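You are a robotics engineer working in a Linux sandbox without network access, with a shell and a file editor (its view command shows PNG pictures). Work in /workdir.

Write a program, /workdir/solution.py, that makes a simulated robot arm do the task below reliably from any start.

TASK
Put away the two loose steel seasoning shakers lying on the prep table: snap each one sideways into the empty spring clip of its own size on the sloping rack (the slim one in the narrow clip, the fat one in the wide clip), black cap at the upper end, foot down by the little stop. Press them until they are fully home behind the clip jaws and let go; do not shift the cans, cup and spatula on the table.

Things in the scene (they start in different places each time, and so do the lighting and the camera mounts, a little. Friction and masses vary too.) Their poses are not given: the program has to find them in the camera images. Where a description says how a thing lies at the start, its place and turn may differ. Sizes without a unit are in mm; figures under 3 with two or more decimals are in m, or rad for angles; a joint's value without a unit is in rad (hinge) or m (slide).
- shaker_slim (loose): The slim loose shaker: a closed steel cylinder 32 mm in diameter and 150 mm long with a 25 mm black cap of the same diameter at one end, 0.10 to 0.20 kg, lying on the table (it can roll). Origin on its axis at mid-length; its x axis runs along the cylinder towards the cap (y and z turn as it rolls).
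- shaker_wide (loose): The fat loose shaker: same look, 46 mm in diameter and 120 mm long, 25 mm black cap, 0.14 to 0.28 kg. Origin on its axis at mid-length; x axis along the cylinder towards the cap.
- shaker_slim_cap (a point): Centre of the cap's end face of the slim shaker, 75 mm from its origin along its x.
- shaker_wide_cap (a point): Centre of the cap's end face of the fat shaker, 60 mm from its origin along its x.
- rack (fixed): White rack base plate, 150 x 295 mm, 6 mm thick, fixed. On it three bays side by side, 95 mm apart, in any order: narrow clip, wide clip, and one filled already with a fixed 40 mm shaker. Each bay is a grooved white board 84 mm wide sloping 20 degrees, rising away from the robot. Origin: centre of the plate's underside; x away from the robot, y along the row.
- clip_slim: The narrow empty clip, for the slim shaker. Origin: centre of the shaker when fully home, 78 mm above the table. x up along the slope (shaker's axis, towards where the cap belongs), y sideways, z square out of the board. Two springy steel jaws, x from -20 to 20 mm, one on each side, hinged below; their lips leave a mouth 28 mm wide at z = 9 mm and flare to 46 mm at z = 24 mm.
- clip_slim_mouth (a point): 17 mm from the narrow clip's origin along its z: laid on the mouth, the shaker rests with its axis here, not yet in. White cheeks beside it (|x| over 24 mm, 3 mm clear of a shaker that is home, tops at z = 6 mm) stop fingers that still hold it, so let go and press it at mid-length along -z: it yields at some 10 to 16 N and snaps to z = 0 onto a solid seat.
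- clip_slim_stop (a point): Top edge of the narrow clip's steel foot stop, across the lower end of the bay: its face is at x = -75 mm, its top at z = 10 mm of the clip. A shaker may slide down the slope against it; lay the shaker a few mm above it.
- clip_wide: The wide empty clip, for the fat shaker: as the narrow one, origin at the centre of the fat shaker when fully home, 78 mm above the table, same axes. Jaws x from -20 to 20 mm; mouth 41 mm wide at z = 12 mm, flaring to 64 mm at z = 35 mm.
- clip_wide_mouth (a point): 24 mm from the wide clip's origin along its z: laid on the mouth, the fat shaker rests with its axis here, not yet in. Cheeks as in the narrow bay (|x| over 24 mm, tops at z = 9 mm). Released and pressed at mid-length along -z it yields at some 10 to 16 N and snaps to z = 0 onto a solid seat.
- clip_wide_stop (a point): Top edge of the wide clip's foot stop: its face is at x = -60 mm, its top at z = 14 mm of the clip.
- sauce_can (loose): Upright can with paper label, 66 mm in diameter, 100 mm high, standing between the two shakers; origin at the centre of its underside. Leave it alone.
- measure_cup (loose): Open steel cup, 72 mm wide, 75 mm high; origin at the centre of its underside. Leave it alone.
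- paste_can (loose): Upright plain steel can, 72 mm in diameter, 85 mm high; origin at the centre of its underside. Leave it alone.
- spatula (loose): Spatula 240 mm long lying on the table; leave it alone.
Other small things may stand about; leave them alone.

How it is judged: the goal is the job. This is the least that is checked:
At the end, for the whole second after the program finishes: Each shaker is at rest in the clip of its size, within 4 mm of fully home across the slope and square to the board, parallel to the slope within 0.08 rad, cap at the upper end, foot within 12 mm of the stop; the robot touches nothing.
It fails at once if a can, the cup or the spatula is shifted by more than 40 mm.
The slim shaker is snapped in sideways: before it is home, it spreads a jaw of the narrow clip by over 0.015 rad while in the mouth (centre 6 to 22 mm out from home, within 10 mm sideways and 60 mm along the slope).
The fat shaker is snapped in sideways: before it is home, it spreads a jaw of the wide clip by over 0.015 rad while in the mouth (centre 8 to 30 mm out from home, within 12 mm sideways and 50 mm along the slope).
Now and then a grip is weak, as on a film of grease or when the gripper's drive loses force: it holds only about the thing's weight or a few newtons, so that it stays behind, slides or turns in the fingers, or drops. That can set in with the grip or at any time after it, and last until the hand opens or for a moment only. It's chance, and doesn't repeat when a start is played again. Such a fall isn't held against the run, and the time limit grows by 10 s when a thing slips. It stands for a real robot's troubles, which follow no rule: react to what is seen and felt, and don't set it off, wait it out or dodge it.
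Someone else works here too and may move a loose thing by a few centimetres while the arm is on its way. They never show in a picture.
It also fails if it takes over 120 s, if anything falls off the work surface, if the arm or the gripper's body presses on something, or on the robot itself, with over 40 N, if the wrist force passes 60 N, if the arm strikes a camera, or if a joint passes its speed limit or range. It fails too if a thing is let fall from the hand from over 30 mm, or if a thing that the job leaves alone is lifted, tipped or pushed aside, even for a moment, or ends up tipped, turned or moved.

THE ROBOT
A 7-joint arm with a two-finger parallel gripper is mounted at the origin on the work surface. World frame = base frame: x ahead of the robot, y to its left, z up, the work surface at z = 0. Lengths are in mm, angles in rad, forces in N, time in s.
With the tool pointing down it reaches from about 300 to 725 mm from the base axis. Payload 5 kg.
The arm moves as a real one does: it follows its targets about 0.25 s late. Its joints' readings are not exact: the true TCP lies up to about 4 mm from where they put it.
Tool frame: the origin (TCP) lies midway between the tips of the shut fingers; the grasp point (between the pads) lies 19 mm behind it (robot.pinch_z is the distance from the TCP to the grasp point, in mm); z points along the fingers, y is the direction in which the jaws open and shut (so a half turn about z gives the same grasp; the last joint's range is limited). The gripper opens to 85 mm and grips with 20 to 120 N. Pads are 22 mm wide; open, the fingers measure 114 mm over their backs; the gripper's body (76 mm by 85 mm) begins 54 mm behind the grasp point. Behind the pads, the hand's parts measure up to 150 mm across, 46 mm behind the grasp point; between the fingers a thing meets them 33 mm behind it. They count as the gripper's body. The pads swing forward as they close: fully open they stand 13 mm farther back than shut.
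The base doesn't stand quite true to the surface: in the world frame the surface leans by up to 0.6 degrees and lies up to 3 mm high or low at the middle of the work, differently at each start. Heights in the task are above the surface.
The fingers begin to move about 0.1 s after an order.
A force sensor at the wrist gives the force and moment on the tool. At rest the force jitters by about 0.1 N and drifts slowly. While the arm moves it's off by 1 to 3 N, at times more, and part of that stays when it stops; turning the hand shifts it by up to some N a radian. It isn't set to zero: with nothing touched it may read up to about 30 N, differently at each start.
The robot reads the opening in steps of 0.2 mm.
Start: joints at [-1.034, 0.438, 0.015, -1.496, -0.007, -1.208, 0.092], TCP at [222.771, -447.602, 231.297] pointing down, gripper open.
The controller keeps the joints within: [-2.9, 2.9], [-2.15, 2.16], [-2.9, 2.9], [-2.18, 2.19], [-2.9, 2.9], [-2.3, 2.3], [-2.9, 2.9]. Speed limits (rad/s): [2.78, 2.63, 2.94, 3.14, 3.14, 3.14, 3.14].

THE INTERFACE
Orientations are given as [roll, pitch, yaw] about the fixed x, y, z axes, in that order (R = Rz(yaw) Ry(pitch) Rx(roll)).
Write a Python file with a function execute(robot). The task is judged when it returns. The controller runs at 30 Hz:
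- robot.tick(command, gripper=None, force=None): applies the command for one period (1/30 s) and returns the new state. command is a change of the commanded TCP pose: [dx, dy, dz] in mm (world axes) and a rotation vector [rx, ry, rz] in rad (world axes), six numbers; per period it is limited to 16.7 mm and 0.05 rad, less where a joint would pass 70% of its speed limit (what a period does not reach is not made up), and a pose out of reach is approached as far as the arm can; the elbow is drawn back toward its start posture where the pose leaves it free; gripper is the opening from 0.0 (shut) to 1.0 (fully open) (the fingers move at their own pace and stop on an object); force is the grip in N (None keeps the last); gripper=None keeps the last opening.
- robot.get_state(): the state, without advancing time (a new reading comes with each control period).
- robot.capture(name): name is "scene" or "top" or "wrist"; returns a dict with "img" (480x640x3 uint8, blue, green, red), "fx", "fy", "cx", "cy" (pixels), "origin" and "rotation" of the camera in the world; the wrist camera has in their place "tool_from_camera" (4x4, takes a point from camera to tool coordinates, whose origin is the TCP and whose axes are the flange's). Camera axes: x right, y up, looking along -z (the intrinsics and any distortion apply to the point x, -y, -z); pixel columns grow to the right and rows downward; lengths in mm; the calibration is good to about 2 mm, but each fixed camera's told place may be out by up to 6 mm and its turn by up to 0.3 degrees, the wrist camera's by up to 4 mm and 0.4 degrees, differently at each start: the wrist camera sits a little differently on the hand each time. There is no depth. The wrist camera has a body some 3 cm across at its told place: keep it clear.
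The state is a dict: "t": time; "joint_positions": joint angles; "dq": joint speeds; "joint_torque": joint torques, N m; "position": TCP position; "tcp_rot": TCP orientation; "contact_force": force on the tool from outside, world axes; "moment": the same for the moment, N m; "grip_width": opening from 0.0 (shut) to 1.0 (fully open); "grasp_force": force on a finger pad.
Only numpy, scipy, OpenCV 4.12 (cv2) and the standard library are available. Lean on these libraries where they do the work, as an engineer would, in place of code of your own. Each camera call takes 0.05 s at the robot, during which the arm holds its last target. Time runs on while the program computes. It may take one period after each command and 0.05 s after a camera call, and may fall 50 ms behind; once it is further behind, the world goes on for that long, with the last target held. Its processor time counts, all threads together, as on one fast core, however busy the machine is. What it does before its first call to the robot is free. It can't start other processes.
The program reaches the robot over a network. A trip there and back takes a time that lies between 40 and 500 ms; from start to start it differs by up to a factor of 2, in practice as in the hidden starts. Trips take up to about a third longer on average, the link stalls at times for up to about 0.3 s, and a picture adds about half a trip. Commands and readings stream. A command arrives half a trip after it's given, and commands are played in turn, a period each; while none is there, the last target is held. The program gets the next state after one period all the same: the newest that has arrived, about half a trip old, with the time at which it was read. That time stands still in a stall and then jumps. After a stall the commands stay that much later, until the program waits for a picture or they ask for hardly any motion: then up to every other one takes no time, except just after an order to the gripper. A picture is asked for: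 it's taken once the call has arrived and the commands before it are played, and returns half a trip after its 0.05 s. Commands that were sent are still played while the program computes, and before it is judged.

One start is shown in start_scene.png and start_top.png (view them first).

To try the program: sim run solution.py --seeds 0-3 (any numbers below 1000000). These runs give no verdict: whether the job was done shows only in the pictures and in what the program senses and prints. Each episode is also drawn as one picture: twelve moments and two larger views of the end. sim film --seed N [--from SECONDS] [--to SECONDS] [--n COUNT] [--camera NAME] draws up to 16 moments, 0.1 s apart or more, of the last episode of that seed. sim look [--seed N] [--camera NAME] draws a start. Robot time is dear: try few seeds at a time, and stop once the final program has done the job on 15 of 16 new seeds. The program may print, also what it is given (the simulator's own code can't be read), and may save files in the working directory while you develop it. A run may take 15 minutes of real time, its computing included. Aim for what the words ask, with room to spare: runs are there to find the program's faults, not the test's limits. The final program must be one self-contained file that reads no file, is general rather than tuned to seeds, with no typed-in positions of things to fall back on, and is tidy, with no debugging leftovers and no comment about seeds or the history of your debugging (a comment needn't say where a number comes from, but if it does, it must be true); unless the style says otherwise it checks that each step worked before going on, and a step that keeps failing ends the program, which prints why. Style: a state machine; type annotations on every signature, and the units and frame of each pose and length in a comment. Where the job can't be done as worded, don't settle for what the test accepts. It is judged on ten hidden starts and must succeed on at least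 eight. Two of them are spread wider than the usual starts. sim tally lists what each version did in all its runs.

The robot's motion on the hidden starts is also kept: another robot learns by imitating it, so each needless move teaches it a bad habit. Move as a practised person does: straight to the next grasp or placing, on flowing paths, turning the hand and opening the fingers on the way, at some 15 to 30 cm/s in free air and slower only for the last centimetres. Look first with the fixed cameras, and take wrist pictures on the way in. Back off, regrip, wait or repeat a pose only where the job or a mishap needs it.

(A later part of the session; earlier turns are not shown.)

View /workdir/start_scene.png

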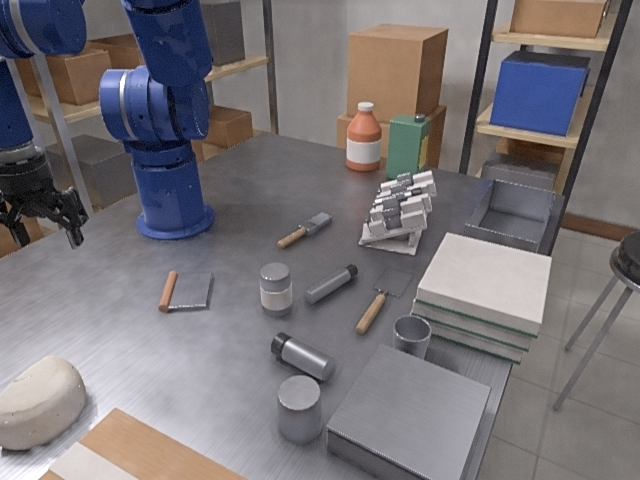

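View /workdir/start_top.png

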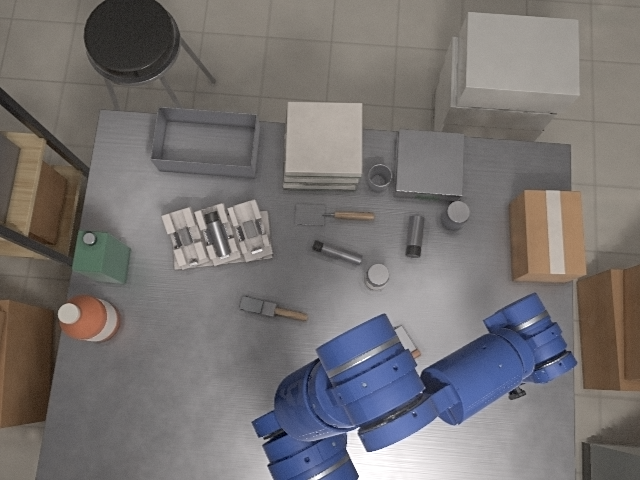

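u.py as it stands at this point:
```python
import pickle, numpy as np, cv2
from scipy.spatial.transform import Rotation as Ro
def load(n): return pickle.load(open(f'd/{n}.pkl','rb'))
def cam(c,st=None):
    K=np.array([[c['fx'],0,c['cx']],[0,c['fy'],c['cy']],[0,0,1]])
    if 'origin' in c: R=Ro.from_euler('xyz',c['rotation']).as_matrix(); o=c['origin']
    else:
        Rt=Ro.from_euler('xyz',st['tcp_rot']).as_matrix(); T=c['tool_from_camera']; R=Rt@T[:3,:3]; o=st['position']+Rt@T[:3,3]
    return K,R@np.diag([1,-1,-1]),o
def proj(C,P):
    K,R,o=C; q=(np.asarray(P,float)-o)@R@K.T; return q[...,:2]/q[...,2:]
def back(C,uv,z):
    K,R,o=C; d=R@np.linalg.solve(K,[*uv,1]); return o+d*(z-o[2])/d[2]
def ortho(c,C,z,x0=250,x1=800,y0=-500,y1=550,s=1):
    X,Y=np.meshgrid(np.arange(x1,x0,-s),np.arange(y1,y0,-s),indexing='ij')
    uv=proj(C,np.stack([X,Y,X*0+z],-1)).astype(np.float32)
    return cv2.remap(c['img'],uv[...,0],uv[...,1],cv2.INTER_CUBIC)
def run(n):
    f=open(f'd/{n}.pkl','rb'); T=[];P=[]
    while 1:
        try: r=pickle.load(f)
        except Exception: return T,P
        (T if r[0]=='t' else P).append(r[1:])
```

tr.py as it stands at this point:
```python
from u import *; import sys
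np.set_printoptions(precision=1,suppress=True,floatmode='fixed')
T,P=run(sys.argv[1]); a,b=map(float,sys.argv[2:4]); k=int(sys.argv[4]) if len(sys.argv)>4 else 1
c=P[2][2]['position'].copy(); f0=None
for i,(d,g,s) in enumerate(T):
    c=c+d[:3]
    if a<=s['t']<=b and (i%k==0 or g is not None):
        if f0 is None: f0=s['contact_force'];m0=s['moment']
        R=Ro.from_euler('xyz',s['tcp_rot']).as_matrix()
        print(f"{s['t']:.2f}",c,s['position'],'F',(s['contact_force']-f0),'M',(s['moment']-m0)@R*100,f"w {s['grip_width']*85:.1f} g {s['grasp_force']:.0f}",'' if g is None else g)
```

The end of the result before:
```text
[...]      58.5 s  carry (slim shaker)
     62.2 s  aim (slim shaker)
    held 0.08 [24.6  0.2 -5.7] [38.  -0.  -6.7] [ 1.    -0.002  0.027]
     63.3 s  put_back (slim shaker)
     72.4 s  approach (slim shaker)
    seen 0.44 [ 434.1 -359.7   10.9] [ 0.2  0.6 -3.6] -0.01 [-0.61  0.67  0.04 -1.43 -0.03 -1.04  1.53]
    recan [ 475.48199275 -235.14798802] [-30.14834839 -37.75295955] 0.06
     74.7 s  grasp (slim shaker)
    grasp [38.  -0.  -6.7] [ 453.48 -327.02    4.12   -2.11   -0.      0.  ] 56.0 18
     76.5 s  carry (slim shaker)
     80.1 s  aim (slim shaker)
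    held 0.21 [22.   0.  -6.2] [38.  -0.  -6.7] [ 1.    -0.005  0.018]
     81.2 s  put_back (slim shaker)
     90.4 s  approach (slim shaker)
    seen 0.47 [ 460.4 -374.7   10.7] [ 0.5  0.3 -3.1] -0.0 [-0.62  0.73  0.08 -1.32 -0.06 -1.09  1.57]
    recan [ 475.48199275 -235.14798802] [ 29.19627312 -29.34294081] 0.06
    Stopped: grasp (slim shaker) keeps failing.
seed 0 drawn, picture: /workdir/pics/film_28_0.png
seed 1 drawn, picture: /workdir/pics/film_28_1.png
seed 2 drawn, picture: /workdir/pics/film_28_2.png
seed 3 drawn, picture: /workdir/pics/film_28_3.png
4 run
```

```bash
cd /workdir; cat > pk.py <<'E'
from u import *; import sys
for n in sys.argv[1:]:
    T,P=run(n); F=np.array([s['contact_force'] for _,_,s in T]); t=np.array([s['t'] for _,_,s in T])
    from scipy.ndimage import median_filter
    d=np.linalg.norm(F-median_filter(F,(61,1),mode='nearest'),axis=1); out=[]
    while d.max()>8: i=d.argmax(); out.append((float(round(t[i],1)),int(d[i]))); d[np.abs(t-t[i])<1]=0
    print(n,sorted(out))
E
python3 pk.py r0622 r0046 r7215 r2933; python3 tr.py r7215 39.7 41.3 1;  python3 tr.py r0622 5.2 6.4 2; python3 tr.py r0622 15 18.6 4
```

```text
r0622 [(6.0, 24), (22.4, 17), (31.4, 10), (37.7, 52), (52.6, 15), (67.3, 17), (82.3, 16), (97.3, 17)]
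r0046 [(6.4, 16), (22.8, 12), (39.5, 11), (55.9, 11), (72.2, 16)]
r7215 [(9.2, 16), (16.3, 13), (18.9, 9), (24.9, 18), (40.5, 14), (47.2, 17), (62.4, 15), (77.6, 15)]
r2933 [(6.7, 27), (24.1, 13), (41.7, 13), (59.0, 18), (76.9, 16)]
39.73 [ 535.5 -103.6    5.0] [ 528.0 -103.0   25.4] F [0.0 0.0 0.0] M [0.0 0.0 0.0] w 56.0 g 0 
39.76 [ 535.5 -103.6    5.0] [ 527.5 -103.4   22.5] F [-0.3  0.3 -0.1] M [ 1.6 -0.0  0.1] w 56.0 g 0 
39.79 [ 535.5 -103.6    5.0] [ 527.1 -103.9   19.8] F [-0.1  0.1  0.4] M [ 0.2 -0.3  0.8] w 56.0 g 0 
39.83 [ 535.5 -103.6    5.0] [ 526.7 -104.5   17.6] F [-0.3 -0.1  0.1] M [-0.8 -0.8 -0.0] w 56.0 g 0 
39.86 [ 535.5 -103.6    5.0] [ 526.3 -105.0   15.7] F [-0.4 -0.1 -0.2] M [-0.3 -0.7  0.6] w 56.0 g 0 
39.88 [ 535.5 -103.6    5.0] [ 526.2 -105.3   14.4] F [-0.1 -0.2  0.0] M [ 0.2 -1.7  0.7] w 56.0 g 0 
39.92 [ 535.5 -103.6    5.0] [ 526.0 -105.7   13.1] F [-0.5 -0.3  0.0] M [-0.1 -0.5  0.2] w 56.0 g 0 
39.96 [ 535.5 -103.6    5.0] [ 525.9 -105.9   11.7] F [-0.5 -0.2  0.7] M [-0.9 -0.3 -1.1] w 56.0 g 0 0.0
39.98 [ 535.5 -103.6    5.0] [ 525.9 -106.0   11.0] F [-0.2 -0.4  0.1] M [-0.6 -0.6 -0.4] w 56.0 g 0 
39.98 [ 535.5 -103.6    5.0] [ 525.9 -106.0   11.0] F [-0.2 -0.4  0.1] M [-0.6 -0.6 -0.4] w 56.0 g 0 
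40.02 [ 535.5 -103.6    5.0] [ 525.9 -106.0   10.3] F [-0.5 -0.3  0.5] M [ 0.7 -0.1  0.0] w 56.0 g 0 
40.09 [ 535.5 -103.6    5.0] [ 526.1 -106.0    9.3] F [-0.3 -0.3  0.2] M [-0.5 -0.4 -0.0] w 56.0 g 0 
40.12 [ 535.5 -103.6    5.1] [ 526.1 -106.0    9.0] F [-0.3 -0.3  0.3] M [ 0.7 -0.3  0.1] w 56.0 g 0 
40.17 [ 535.5 -103.6    5.4] [ 526.2 -106.0    8.8] F [-0.3 -0.3  0.3] M [0.2 0.0 0.6] w 56.0 g 0 
40.20 [ 535.5 -103.6    5.9] [ 526.2 -106.0    8.6] F [-0.3 -0.5  0.4] M [ 0.1  0.4 -0.2] w 56.0 g 0 
40.22 [ 535.5 -103.6    6.8] [ 526.2 -106.0    8.5] F [-0.2 -0.3  0.4] M [ 0.8 -0.5 -0.5] w 56.0 g 0 
40.24 [ 535.5 -103.6    8.2] [ 526.2 -106.0    8.4] F [-0.3 -0.3  0.5] M [-0.1  0.5  0.5] w 56.0 g 0 
40.27 [ 535.5 -103.6   10.1] [ 526.2 -106.0    8.2] F [-0.4 -0.3  0.3] M [-0.7  0.5  0.1] w 56.0 g 0 
40.33 [ 535.5 -103.6   12.8] [ 526.1 -106.0    8.0] F [-0.2 -0.4  0.2] M [-0.5 -0.1  0.5] w 52.5 g 0 
40.37 [ 535.5 -103.6   16.1] [ 526.1 -106.0    7.9] F [-0.2 -0.3  0.0] M [ 0.4 -0.6 -0.1] w 47.8 g 0 
40.38 [ 535.5 -103.6   20.1] [ 526.0 -106.0    7.8] F [-0.2 -0.3  0.2] M [ 0.6  0.3 -0.6] w 45.4 g 0 
40.38 [ 535.5 -103.6   24.8] [ 526.0 -106.0    7.8] F [-0.2 -0.3  0.2] M [ 0.6  0.3 -0.6] w 45.4 g 0 
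40.45 [ 535.5 -103.6   30.1] [ 526.0 -106.0    7.6] F [-0.1 -0.3  0.3] M [ 0.5  0.1 -0.5] w 35.4 g 0 
40.50 [ 535.5 -103.6   35.8] [ 526.0 -106.1    7.7] F [-1.2  2.2 13.2] M [56.1 -4.4 -1.2] w 31.0 g 22 
40.52 [ 535.5 -103.6   42.0] [ 526.0 -106.1    7.6] F [ 0.5  2.8 13.9] M [55.8 28.8 -3.4] w 31.0 g 22 
40.54 [ 535.5 -103.6   48.4] [ 525.9 -106.4    7.7] F [ 0.9  0.9 10.1] M [20.7 27.7 -2.7] w 31.0 g 22 
40.60 [ 535.5 -103.6   54.9] [ 525.8 -106.7    7.7] F [0.4 0.5 5.9] M [13.8 17.1 -2.8] w 31.0 g 22 
40.63 [ 535.5 -103.6   61.6] [ 525.7 -106.8    7.7] F [-0.5  1.1  0.8] M [22.6  0.3 -8.4] w 31.0 g 20 
40.66 [ 535.5 -103.5   68.2] [ 525.7 -106.9    7.7] F [-0.0 -0.3 -0.5] M [-2.4  0.4 -0.1] w 31.0 g 20 
40.69 [ 535.5 -103.3   74.7] [ 525.7 -106.9    7.7] F [-0.0 -0.0  0.1] M [2.4 4.1 1.0] w 31.0 g 20 
40.73 [ 535.4 -102.8   81.0] [ 525.7 -106.9    7.7] F [-0.2 -0.2 -0.6] M [-1.4  0.3  0.3] w 31.0 g 18 
40.77 [ 535.3 -101.8   87.0] [ 525.5 -106.8    7.8] F [ 0.8 -0.2 -1.1] M [-3.5  9.9  0.3] w 31.3 g 12 
40.80 [ 535.1 -100.2   92.6] [ 524.4 -106.7    8.4] F [ 0.4  0.0 -1.3] M [-0.6  4.7  0.5] w 31.3 g 11 
40.81 [534.9 -97.9  97.7] [ 524.0 -106.7    8.7] F [-0.2  0.1 -1.4] M [ 0.1  1.9 -1.1] w 31.3 g 10 
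40.83 [534.5 -94.8 102.2] [ 523.2 -106.6    9.4] F [ 0.0 -0.2 -1.3] M [-0.9  1.0  0.4] w 31.3 g 10 
40.86 [534.1 -90.6 106.2] [ 521.8 -106.5   11.6] F [-0.0 -0.6 -1.5] M [1.2 0.3 0.1] w 31.3 g 10 
40.92 [533.5 -85.6 109.4] [ 520.0 -106.4   18.6] F [-0.1  0.2 -1.5] M [ 2.6 -2.8 -0.1] w 31.3 g 8 
40.96 [532.8 -79.5 112.1] [ 519.9 -106.4   23.5] F [-0.3 -0.1 -0.8] M [ 1.2 -2.3 -0.3] w 28.9 g 0 
40.99 [532.1 -72.6 114.1] [ 520.4 -106.6   29.3] F [-0.4  0.0  0.1] M [ 1.7 -2.5  0.4] w 23.6 g 0 
41.02 [532.1 -72.6 114.1] [ 521.5 -107.0   35.6] F [-0.4  0.2 -0.4] M [ 1.5 -0.1 -0.8] w 18.3 g 0 0.6588235294117647
41.05 [532.1 -72.7 114.3] [ 522.3 -107.2   40.4] F [-0.5 -0.6 -0.2] M [ 0.2  0.9 -0.4] w 14.2 g 0 
41.06 [532.1 -72.8 114.6] [ 522.6 -107.3   42.1] F [-0.3 -0.5 -0.3] M [ 0.0  1.1 -0.5] w 12.9 g 0 
41.09 [532.1 -73.0 115.3] [ 523.5 -107.6   48.5] F [-0.1  0.3 -0.4] M [-0.6  1.6  0.3] w 7.6 g 0 
41.16 [532.0 -73.4 116.5] [ 524.3 -107.9   61.1] F [-0.2  0.2  0.1] M [1.1 1.2 1.1] w 0.2 g 0 
41.17 [532.0 -74.0 118.3] [ 524.3 -108.0   64.1] F [-0.8 -0.1  0.3] M [-0.4  0.7  0.6] w 0.0 g 0 
41.21 [532.0 -74.9 120.9] [ 524.3 -108.0   70.0] F [-0.2 -0.7  1.0] M [ 0.6  1.0 -0.3] w 0.0 g 0 
41.27 [531.9 -76.1 124.4] [ 524.1 -108.0   80.0] F [-0.1 -1.4  1.0] M [-4.0 -0.9 -0.4] w 0.0 g 0 
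41.30 [531.8 -77.5 128.8] [ 523.8 -107.1   85.2] F [-0.4 -1.1  0.6] M [-3.8 -1.9 -0.3] w 0.0 g 0 
5.25 [ 403.7 -365.4   13.3] [ 403.6 -366.0   18.3] F [0.0 0.0 0.0] M [0.0 0.0 0.0] w 70.0 g 0 0.0
5.33 [ 403.7 -365.4   13.3] [ 403.9 -365.8   16.4] F [ 0.1  0.5 -0.2] M [ 0.0 -0.6 -0.1] w 70.0 g 0 
5.40 [ 403.7 -365.4   13.3] [ 404.2 -365.6   15.6] F [-0.1  0.7 -0.3] M [-0.3 -0.4 -0.1] w 70.0 g 0 
5.45 [ 403.7 -365.4   13.6] [ 404.4 -365.5   15.2] F [0.0 0.5 0.2] M [-0.1 -0.5  0.1] w 70.0 g 0 
5.53 [ 403.7 -365.4   15.0] [ 404.7 -365.3   14.8] F [0.0 0.3 0.1] M [-0.1 -0.3  0.1] w 70.0 g 0 
5.59 [ 403.7 -365.4   18.4] [ 404.9 -365.0   14.6] F [-0.2  0.5 -0.2] M [0.2 0.2 0.3] w 66.6 g 0 
5.64 [ 403.7 -365.4   24.4] [ 405.0 -364.8   14.4] F [-0.1  0.5 -0.1] M [-0.1 -0.0 -0.4] w 59.5 g 0 
5.73 [ 403.7 -365.4   33.1] [ 405.2 -364.5   14.2] F [ 2.0 -0.2  8.5] M [16.6  4.3 11.2] w 45.8 g 8 
5.78 [ 403.7 -365.4   44.1] [ 405.2 -364.5   14.3] F [-1.6  3.5 21.9] M [-50.0 -44.4   0.9] w 45.4 g 20 
5.86 [ 403.7 -365.4   56.6] [ 405.2 -364.6   14.3] F [-4.1  4.5 22.1] M [-106.9  -45.2    3.8] w 45.4 g 20 
5.91 [ 403.7 -365.4   69.8] [ 405.3 -364.6   14.3] F [-2.3  2.7 21.0] M [-63.8 -23.9   8.2] w 45.4 g 20 
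5.99 [ 403.7 -365.4   83.2] [ 405.4 -364.7   14.4] F [-0.1  0.0  5.8] M [-9.6 10.5  4.0] w 45.4 g 19 
6.06 [ 403.7 -365.3   96.4] [ 404.3 -363.5   16.3] F [ 0.7  0.3 -3.0] M [ 7.4 -1.2 -1.4] w 45.2 g 21 
6.11 [ 403.8 -364.6  109.2] [ 402.6 -362.0   19.8] F [ 0.1  0.8 -3.6] M [ -0.1 -11.7   0.3] w 45.2 g 21 
6.19 [ 404.1 -362.0  120.7] [ 400.4 -360.7   30.4] F [-0.6  0.7 -3.7] M [ -4.4 -13.2   0.7] w 45.2 g 21 
6.27 [ 404.8 -356.6  130.0] [ 401.2 -362.1   44.4] F [-0.8  0.1 -3.1] M [  0.8 -11.6   1.1] w 45.2 g 21 
6.31 [ 405.8 -347.3  136.8] [ 402.0 -363.2   52.8] F [-0.5 -0.1 -2.7] M [ 2.9 -8.8  0.1] w 45.2 g 21 
6.39 [ 407.3 -334.4  140.8] [ 403.0 -364.1   69.0] F [ 0.1  0.2 -2.8] M [ 2.6 -9.7  0.5] w 45.2 g 21 
15.09 [ 376.6 -453.1  131.4] [ 379.0 -445.3  153.9] F [0.0 0.0 0.0] M [0.0 0.0 0.0] w 43.7 g 66 
15.22 [ 375.8 -455.9  122.8] [ 379.3 -447.1  151.8] F [ 0.2  0.0 -0.2] M [ 0.1 -1.1  0.5] w 43.7 g 66 
15.37 [ 375.9 -455.6  116.1] [ 379.5 -450.3  148.1] F [ 0.3 -0.3  0.1] M [0.7 1.7 0.1] w 43.7 g 66 
15.48 [ 377.7 -449.6  113.1] [ 378.3 -452.7  140.0] F [-0.1 -0.3  0.2] M [-0.3  0.6 -0.1] w 43.7 g 66 
15.62 [ 380.4 -441.0  111.7] [ 376.4 -454.6  128.6] F [ 0.9 -0.4 -0.2] M [ 0.8 -0.1 -0.1] w 43.7 g 66 
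15.76 [ 383.0 -432.5  109.5] [ 375.6 -454.7  120.0] F [ 0.5 -0.4 -0.7] M [1.3 1.5 1.2] w 43.7 g 66 
15.89 [ 385.6 -424.1  106.3] [ 376.5 -451.6  115.3] F [ 0.2 -0.3 -0.3] M [-0.4  4.4  1.3] w 43.7 g 66 
16.02 [ 388.1 -416.1  102.5] [ 379.5 -445.7  110.0] F [ 0.2 -0.7 -0.5] M [0.7 4.9 1.7] w 43.7 g 66 
16.16 [ 390.4 -408.4   97.8] [ 382.6 -437.4  108.1] F [-0.0 -0.1 -0.3] M [-1.4  8.7  2.3] w 43.7 g 66 
16.28 [ 392.6 -401.3   92.3] [ 385.1 -429.8  107.8] F [ 0.2 -0.4  0.0] M [-0.4 13.5  2.8] w 43.7 g 66 
16.40 [ 394.7 -394.6   86.4] [ 387.2 -422.6  105.6] F [-0.3 -0.5  0.4] M [ 0.1 15.7  2.8] w 43.7 g 66 
16.55 [ 396.6 -388.6   79.6] [ 389.5 -413.5  100.5] F [-0.0  0.1  0.3] M [ 1.5 18.2  3.6] w 43.7 g 66 
16.69 [ 398.3 -383.1   72.2] [ 391.6 -405.8   95.2] F [-0.2  0.4  0.4] M [ 1.2 23.2  3.7] w 43.7 g 66 
16.80 [ 399.7 -378.3   64.5] [ 393.2 -400.6   91.2] F [0.4 0.1 0.6] M [ 1.8 25.9  4.0] w 43.7 g 66 
16.95 [ 400.9 -374.4   56.2] [ 395.2 -393.6   85.5] F [ 0.3 -0.3  0.5] M [ 1.8 30.4  5.6] w 43.7 g 66 
17.08 [ 402.0 -371.1   47.6] [ 397.0 -387.7   80.6] F [ 0.4 -0.1  1.3] M [ 2.4 32.9  5.3] w 43.7 g 66 
17.22 [ 402.7 -368.6   38.7] [ 398.2 -382.3   74.5] F [-0.1  0.3  0.9] M [-2.6 37.4  6.3] w 43.7 g 66 
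17.35 [ 403.2 -367.1   29.6] [ 399.9 -378.0   64.5] F [0.3 0.1 0.7] M [ 3.3 42.0  6.8] w 43.7 g 66 
17.50 [ 403.5 -366.1   21.4] [ 400.9 -373.5   53.3] F [0.2 0.5 1.1] M [ 4.2 44.5  8.0] w 43.7 g 66 
17.62 [ 403.7 -365.5   17.0] [ 401.8 -371.0   45.6] F [0.5 0.7 1.2] M [ 4.2 48.2  7.7] w 43.7 g 66 
17.75 [ 403.7 -365.4   16.3] [ 401.9 -368.4   36.5] F [0.2 0.3 1.5] M [ 4.9 52.9  8.7] w 43.7 g 66 
17.88 [ 403.7 -365.4   16.3] [ 401.1 -366.0   27.2] F [0.5 0.6 1.3] M [ 6.0 56.5  8.2] w 43.7 g 66 
18.02 [ 403.7 -365.4   16.3] [ 400.5 -364.6   20.2] F [-0.2  0.6  1.1] M [ 3.6 57.9  9.6] w 43.7 g 66 
18.12 [ 403.7 -365.4   16.3] [ 402.0 -365.4   18.2] F [0.3 0.4 1.6] M [ 6.7 61.2  9.1] w 43.7 g 66 0.7058823529411765
18.16 [ 403.7 -365.4   16.3] [ 402.4 -365.5   18.0] F [0.3 0.2 1.5] M [ 6.3 62.0  9.0] w 43.7 g 66 
18.29 [ 403.7 -365.4   16.3] [ 403.3 -365.6   17.5] F [0.4 0.3 1.7] M [ 4.8 62.1  9.0] w 43.7 g 66 
18.41 [ 403.7 -365.4   16.6] [ 403.8 -365.5   17.3] F [0.3 0.3 1.8] M [ 5.1 62.0  8.5] w 43.7 g 66 
18.56 [ 403.7 -365.4   20.9] [ 404.1 -365.6   17.1] F [0.1 0.2 4.5] M [ 4.8 73.4  9.5] w 59.8 g 0
```

```bash
cd /workdir; python3 tr.py r0622 36.9 38.1 1; python3 tr.py r2933 6.2 7.0 1;  python3 tr.py r7215 15.0 17.4 2
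```

```text
36.92 [462.0  98.1  10.3] [462.6  97.9  24.8] F [0.0 0.0 0.0] M [0.0 0.0 0.0] w 56.0 g 0 
36.96 [462.0  98.1  10.3] [462.5  98.1  22.4] F [-0.0 -0.2  0.3] M [ 0.9  0.3 -0.5] w 56.0 g 0 
37.00 [462.0  98.1  10.3] [462.2  98.2  19.8] F [ 0.1 -0.2  0.3] M [-0.2  0.1  0.3] w 56.0 g 0 
37.03 [462.0  98.1  10.3] [462.2  98.1  18.1] F [ 0.0 -0.7 -0.0] M [ 0.1  0.8 -0.8] w 56.0 g 0 
37.06 [462.0  98.1  10.3] [462.1  98.0  17.0] F [-0.0 -0.5  0.1] M [-0.2 -0.3 -0.4] w 56.0 g 0 
37.09 [462.0  98.1  10.3] [462.1  98.0  15.7] F [-0.1 -0.4  0.4] M [-0.3  0.2 -1.1] w 56.0 g 0 
37.14 [462.0  98.1  10.3] [462.1  98.0  14.3] F [-0.3 -0.4  0.4] M [-0.3 -0.5 -0.6] w 56.0 g 0 0.0
37.15 [462.0  98.1  10.3] [462.1  98.0  14.1] F [-0.4 -0.4  0.4] M [-0.3  0.7 -0.8] w 56.0 g 0 
37.18 [462.0  98.1  10.3] [462.1  98.0  13.5] F [-0.2 -0.4  0.4] M [-0.3  0.4  0.4] w 56.0 g 0 
37.23 [462.0  98.1  10.3] [462.2  98.0  12.8] F [-0.2 -0.3  0.5] M [ 0.5  1.5 -0.3] w 56.0 g 0 
37.25 [462.0  98.1  10.3] [462.3  98.0  12.7] F [-0.2 -0.5  0.5] M [ 0.3  0.6 -0.2] w 56.0 g 0 
37.31 [462.0  98.1  10.4] [462.3  97.9  12.1] F [-0.0 -0.5  0.5] M [0.2 0.1 0.1] w 56.0 g 0 
37.33 [462.0  98.1  10.7] [462.3  97.9  11.9] F [-0.2 -0.3  0.5] M [-0.1  0.6 -0.5] w 56.0 g 0 
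37.37 [462.0  98.1  11.2] [462.2  97.8  11.6] F [-0.2 -0.3  0.6] M [0.3 0.3 0.1] w 56.0 g 0 
37.40 [462.0  98.1  12.1] [462.1  97.8  11.3] F [-0.0 -0.4  0.5] M [ 0.7  0.6 -0.2] w 56.0 g 0 
37.43 [462.0  98.1  13.4] [462.0  97.7  11.1] F [-0.1 -0.4  0.5] M [ 0.1  0.8 -0.3] w 56.0 g 0 
37.47 [462.0  98.1  15.4] [461.9  97.7  10.8] F [-0.1 -0.2  0.2] M [-0.1  0.2  0.2] w 52.5 g 0 
37.50 [462.0  98.1  18.0] [461.7  97.7  10.5] F [ 0.0 -0.6  0.3] M [ 0.6  0.7 -0.2] w 47.8 g 0 
37.52 [462.0  98.1  21.4] [461.7  97.6  10.3] F [-0.2 -0.5  0.3] M [ 0.1 -0.2 -0.3] w 44.0 g 0 
37.57 [462.0  98.1  25.4] [461.5  97.5  10.0] F [-0.1 -0.5  0.1] M [ 0.8 -0.3 -0.7] w 37.8 g 0 
37.59 [462.0  98.1  30.1] [461.4  97.5   9.8] F [-0.0 -0.4  0.3] M [ 0.3 -0.1 -0.5] w 34.2 g 0 
37.62 [462.0  98.1  35.3] [461.3  97.4   9.7] F [-3.3  1.7 21.1] M [-66.6 -35.1  -0.8] w 31.0 g 23 
37.66 [462.0  98.2  40.9] [461.3  97.4   9.6] F [-4.7  4.4 36.3] M [-102.8  -85.4    0.2] w 31.0 g 24 
37.68 [462.0  98.3  46.7] [461.3  97.4   9.5] F [-7.8  5.0 45.2] M [-166.5  -87.7    0.4] w 31.0 g 25 
37.72 [462.1  98.5  52.6] [461.4  97.4   9.5] F [-11.6   5.4  50.7] M [-245.2  -87.9   -0.9] w 31.0 g 26 
37.77 [462.2  98.9  58.2] [461.8  97.3   9.8] F [-1.0  0.9 11.9] M [-22.0 -23.3   6.6] w 31.0 g 22 
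37.81 [462.4  99.5  63.5] [461.7  97.2  10.0] F [-0.7 -0.4 -1.1] M [-3.4 -1.7  0.6] w 31.0 g 21 
37.83 [462.7 100.2  68.3] [461.8  97.2  10.3] F [-0.2 -0.2 -1.2] M [ 0.7 -4.3  0.5] w 31.0 g 21 
37.86 [463.0 101.2  72.5] [462.0  97.1  11.0] F [-0.9 -0.5 -1.7] M [-4.1 -5.1  0.4] w 31.0 g 21 
37.90 [463.5 102.4  76.2] [462.1  97.1  12.8] F [ 0.0 -0.5 -1.4] M [ 4.9 -6.4 -0.9] w 31.0 g 21 
37.92 [464.0 103.9  79.4] [461.5  97.0  14.4] F [ 0.1 -0.6 -1.9] M [ 2.1 -6.9 -0.4] w 31.0 g 21 
37.95 [464.5 105.5  82.0] [460.7  96.9  16.5] F [ 0.1 -0.3 -1.6] M [-0.5 -7.0 -1.2] w 31.0 g 21 
37.98 [465.2 107.3  84.2] [460.0  96.8  19.0] F [ 0.0 -0.6 -1.9] M [-0.4 -5.5  0.7] w 31.0 g 21 
38.02 [465.9 109.3  86.0] [459.2  96.6  23.9] F [-0.5  0.0 -1.8] M [ 0.5 -5.9 -0.5] w 31.0 g 21 
38.07 [466.6 111.4  87.6] [458.3  96.4  30.8] F [-0.7  0.0 -1.7] M [-3.4 -5.5  0.2] w 31.0 g 21 
38.10 [467.3 113.6  89.0] [458.2  96.2  35.9] F [-0.6 -0.5 -0.7] M [-4.2 -5.4  0.9] w 31.0 g 21 
6.21 [ 463.4 -334.5    5.8] [ 462.7 -336.1    7.9] F [0.0 0.0 0.0] M [0.0 0.0 0.0] w 56.0 g 0 
6.24 [ 463.4 -334.5    6.3] [ 463.0 -335.8    7.7] F [-0.2  0.2 -0.0] M [-0.3 -0.9  0.5] w 56.0 g 0 
6.27 [ 463.4 -334.5    7.2] [ 463.3 -335.5    7.6] F [ 0.0  0.4 -0.3] M [ 0.5 -0.6  0.4] w 56.0 g 0 
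6.30 [ 463.4 -334.5    8.6] [ 463.7 -335.0    7.3] F [ 0.1  0.2 -0.1] M [ 0.7 -1.5 -0.1] w 56.0 g 0 
6.33 [ 463.4 -334.5   10.6] [ 464.0 -334.6    7.1] F [ 0.0  0.3 -0.2] M [-0.0 -1.7  0.1] w 56.0 g 0 
6.36 [ 463.4 -334.5   13.2] [ 464.3 -334.2    6.9] F [ 0.2  0.5 -0.4] M [ 0.5 -1.4 -0.4] w 56.0 g 0 
6.39 [ 463.4 -334.5   16.5] [ 464.6 -333.8    6.7] F [ 0.2  0.4 -0.6] M [-0.4 -2.5  0.2] w 53.6 g 0 
6.43 [ 463.4 -334.5   20.6] [ 464.8 -333.5    6.6] F [ 0.2  0.2 -0.4] M [ 0.4 -1.4 -0.1] w 47.8 g 0 
6.47 [ 463.4 -334.5   25.2] [ 464.8 -333.3    6.4] F [ 0.1  0.3 -0.4] M [-0.4 -2.0  0.8] w 42.8 g 0 
6.51 [ 463.4 -334.5   30.5] [ 464.9 -333.2    6.3] F [ 0.1  0.2 -0.2] M [-1.1 -1.0  0.3] w 36.6 g 0 
6.53 [ 463.4 -334.5   36.3] [ 464.9 -333.1    6.3] F [ 0.1  0.4 -0.1] M [-0.3 -2.6  0.1] w 32.8 g 0 
6.57 [ 463.4 -334.5   42.4] [ 464.9 -333.2    6.3] F [ 0.4  2.7 11.6] M [-19.3 -45.0   2.7] w 30.9 g 22 
6.61 [ 463.4 -334.5   48.8] [ 464.9 -333.4    6.3] F [ 1.2  3.7 16.4] M [-13.0 -70.3   1.2] w 30.9 g 23 
6.64 [ 463.4 -334.5   55.4] [ 464.9 -333.5    6.3] F [ 1.1  4.4 18.9] M [-20.0 -81.2   0.7] w 30.9 g 23 
6.65 [ 463.4 -334.5   62.0] [ 464.9 -333.5    6.3] F [ 1.3  4.5 19.7] M [-19.6 -83.1   1.4] w 30.9 g 23 
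6.68 [ 463.4 -334.5   68.7] [ 464.9 -333.6    6.2] F [ 0.8  5.3 22.2] M [-31.3 -91.1   1.0] w 30.9 g 23 
6.70 [ 463.4 -334.5   75.3] [ 464.9 -333.6    6.2] F [ 0.6  5.4 23.6] M [-38.0 -93.7   1.5] w 30.9 g 24 
6.73 [ 463.4 -334.5   82.0] [ 464.9 -333.7    6.2] F [ 0.0  6.1 26.0] M [-57.2 -97.9   1.8] w 30.9 g 24 
6.81 [ 463.4 -334.5   88.6] [ 465.0 -333.8    6.5] F [ 0.7 -0.0 -1.9] M [ 6.9 -0.0  0.0] w 30.9 g 21 
6.84 [ 463.4 -334.2   95.1] [ 464.5 -333.6    7.3] F [ 0.8 -0.1 -2.5] M [ 9.1 -7.8  0.3] w 30.9 g 21 
6.88 [ 463.3 -333.7  101.4] [ 463.5 -333.0    8.8] F [ 0.2  0.2 -3.1] M [ 2.5 -7.9  0.7] w 30.9 g 21 
6.91 [ 463.1 -332.7  107.3] [ 462.2 -332.2   11.1] F [ 0.3  0.2 -3.2] M [-0.4 -8.3 -0.0] w 30.9 g 21 
6.94 [ 462.9 -331.2  112.9] [ 461.0 -331.7   14.5] F [ 0.1  0.5 -3.1] M [-0.4 -7.1 -0.5] w 30.9 g 21 
6.97 [ 462.5 -328.9  117.9] [ 460.1 -331.3   18.7] F [ 0.3  0.6 -3.0] M [ 1.0 -7.5  0.5] w 30.9 g 21 
15.05 [528.1 214.0  90.7] [512.6 206.1 142.1] F [0.0 0.0 0.0] M [0.0 0.0 0.0] w 43.6 g 67 
15.14 [529.2 214.6  87.2] [515.0 207.7 137.9] F [0.3 0.3 0.3] M [ 2.0  3.4 -0.5] w 43.6 g 67 
15.19 [530.1 215.0  84.4] [516.2 208.4 134.1] F [0.6 1.0 0.0] M [ 1.9  7.7 -0.2] w 43.6 g 67 
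15.27 [530.8 215.3  82.3] [515.8 208.3 125.8] F [-0.2  0.3 -0.3] M [2.7 2.2 0.2] w 43.6 g 67 
15.34 [531.3 215.6  80.7] [514.9 207.8 116.4] F [-0.1  0.5 -0.3] M [ 3.1 -2.8 -0.7] w 43.6 g 67 
15.40 [531.7 215.8  79.6] [515.0 207.7 109.8] F [-0.1 -0.1 -0.4] M [-0.0 -2.3 -0.2] w 43.6 g 67 
15.48 [531.8 215.8  79.1] [516.1 209.0 101.9] F [-0.1  0.0 -0.1] M [ 1.7  1.3 -0.3] w 43.6 g 67 
15.53 [531.9 215.9  79.0] [516.7 209.9  97.8] F [-0.0  0.2 -0.9] M [2.1 2.4 0.5] w 43.6 g 67 
15.59 [531.9 215.9  79.0] [517.1 210.5  93.7] F [ 0.2  0.3 -0.6] M [ 3.5  2.6 -0.6] w 43.6 g 67 
15.67 [531.9 215.9  79.0] [517.6 210.8  89.6] F [ 0.5  0.6 -0.6] M [ 1.4  1.9 -0.4] w 43.6 g 67 
15.75 [531.9 215.9  79.0] [518.0 210.9  86.3] F [ 0.1  0.4 -0.4] M [ 1.6  2.0 -1.1] w 43.6 g 67 
15.79 [531.9 215.9  79.0] [518.1 211.0  84.9] F [ 0.1  0.4 -0.3] M [0.6 1.7 0.6] w 43.6 g 67 
15.88 [531.9 215.9  79.0] [518.6 211.2  82.9] F [ 0.5 -7.2  4.4] M [-128.6   -6.0   12.7] w 43.6 g 67 
15.93 [531.9 215.9  79.0] [519.3 211.7  82.2] F [ 0.8 -8.6  5.2] M [-153.7  -12.7   14.1] w 43.6 g 67 0.7058823529411765
15.99 [531.9 215.9  79.0] [519.8 212.1  81.6] F [ 0.9 -9.8  5.6] M [-170.2  -10.8   16.3] w 43.6 g 68 
16.05 [531.9 215.9  79.0] [520.1 212.4  81.2] F [  1.3 -10.3   6.1] M [-182.0   -2.9   18.9] w 43.6 g 68 
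16.14 [531.5 215.7  80.3] [520.2 212.8  80.7] F [  1.5 -11.0   6.4] M [-198.2   -1.1   21.2] w 43.6 g 68 
16.21 [530.1 215.0  84.4] [520.3 213.1  80.4] F [  1.8 -11.7   6.4] M [-206.5   -4.0   21.5] w 43.6 g 68 
16.28 [527.9 213.9  91.2] [520.3 213.3  80.3] F [  1.8 -12.2   6.4] M [-216.6   -8.6   21.9] w 43.6 g 68 
16.35 [525.3 212.6  99.3] [520.3 213.6  80.1] F [ 1.4 -9.3  2.0] M [-179.2  -36.0   12.9] w 47.1 g 5 
16.41 [522.9 211.4 107.2] [520.3 214.1  80.0] F [0.6 0.2 1.7] M [ 2.3 25.1 -0.7] w 55.4 g 0 
16.47 [522.1 211.1 114.1] [520.6 214.4  80.0] F [0.1 0.1 1.5] M [ 2.8 23.1  0.1] w 59.9 g 0 
16.53 [524.5 212.3 119.0] [521.2 214.1  80.5] F [0.2 0.2 1.6] M [ 1.2 23.9 -0.0] w 60.1 g 0 
16.60 [529.7 214.8 122.2] [521.8 213.3  81.1] F [0.2 0.2 1.6] M [ 1.9 23.8 -0.7] w 60.1 g 0 
16.68 [535.8 217.8 124.7] [521.4 212.2  81.8] F [0.4 0.3 1.0] M [ 1.6 26.0 -0.2] w 60.1 g 0 0.0
16.75 [541.3 220.5 126.9] [518.6 210.9  85.3] F [-0.3 -0.1  0.9] M [ 2.0 19.4 -0.7] w 60.1 g 0 
16.79 [545.0 222.3 128.4] [517.7 210.6  89.3] F [-0.0 -0.1  0.7] M [ 1.7 21.2  0.1] w 60.1 g 0 
16.79 [546.4 223.0 129.0] [517.7 210.6  89.3] F [-0.0 -0.1  0.7] M [ 1.7 21.2  0.1] w 60.1 g 0 
16.93 [546.6 223.1 129.1] [515.2 209.9 107.2] F [-0.4 -0.4  2.0] M [ 1.7 20.4 -0.5] w 60.1 g 0 
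17.01 [546.6 223.1 129.1] [515.5 210.3 115.1] F [ 0.1 -0.2  1.6] M [ 2.3 18.9  0.1] w 60.1 g 0 
17.07 [546.6 223.1 129.1] [518.5 212.2 120.5] F [0.5 0.4 1.9] M [ 1.5 23.6 -0.4] w 57.6 g 0 
17.14 [546.6 223.1 129.1] [522.1 214.4 124.1] F [0.3 0.7 1.5] M [ 2.9 25.7 -0.4] w 48.1 g 0 
17.21 [546.6 223.1 129.1] [524.9 215.5 127.1] F [-0.2  0.4  1.1] M [ 1.0 21.9  0.5] w 38.1 g 0 
17.26 [546.6 223.1 129.1] [526.9 216.4 129.2] F [0.1 0.3 1.6] M [ 1.3 22.2  0.4] w 30.7 g 0 
17.35 [546.6 223.1 129.1] [531.1 218.3 131.9] F [0.2 0.9 1.6] M [ 1.8 25.6  0.5] w 16.9 g 0
```

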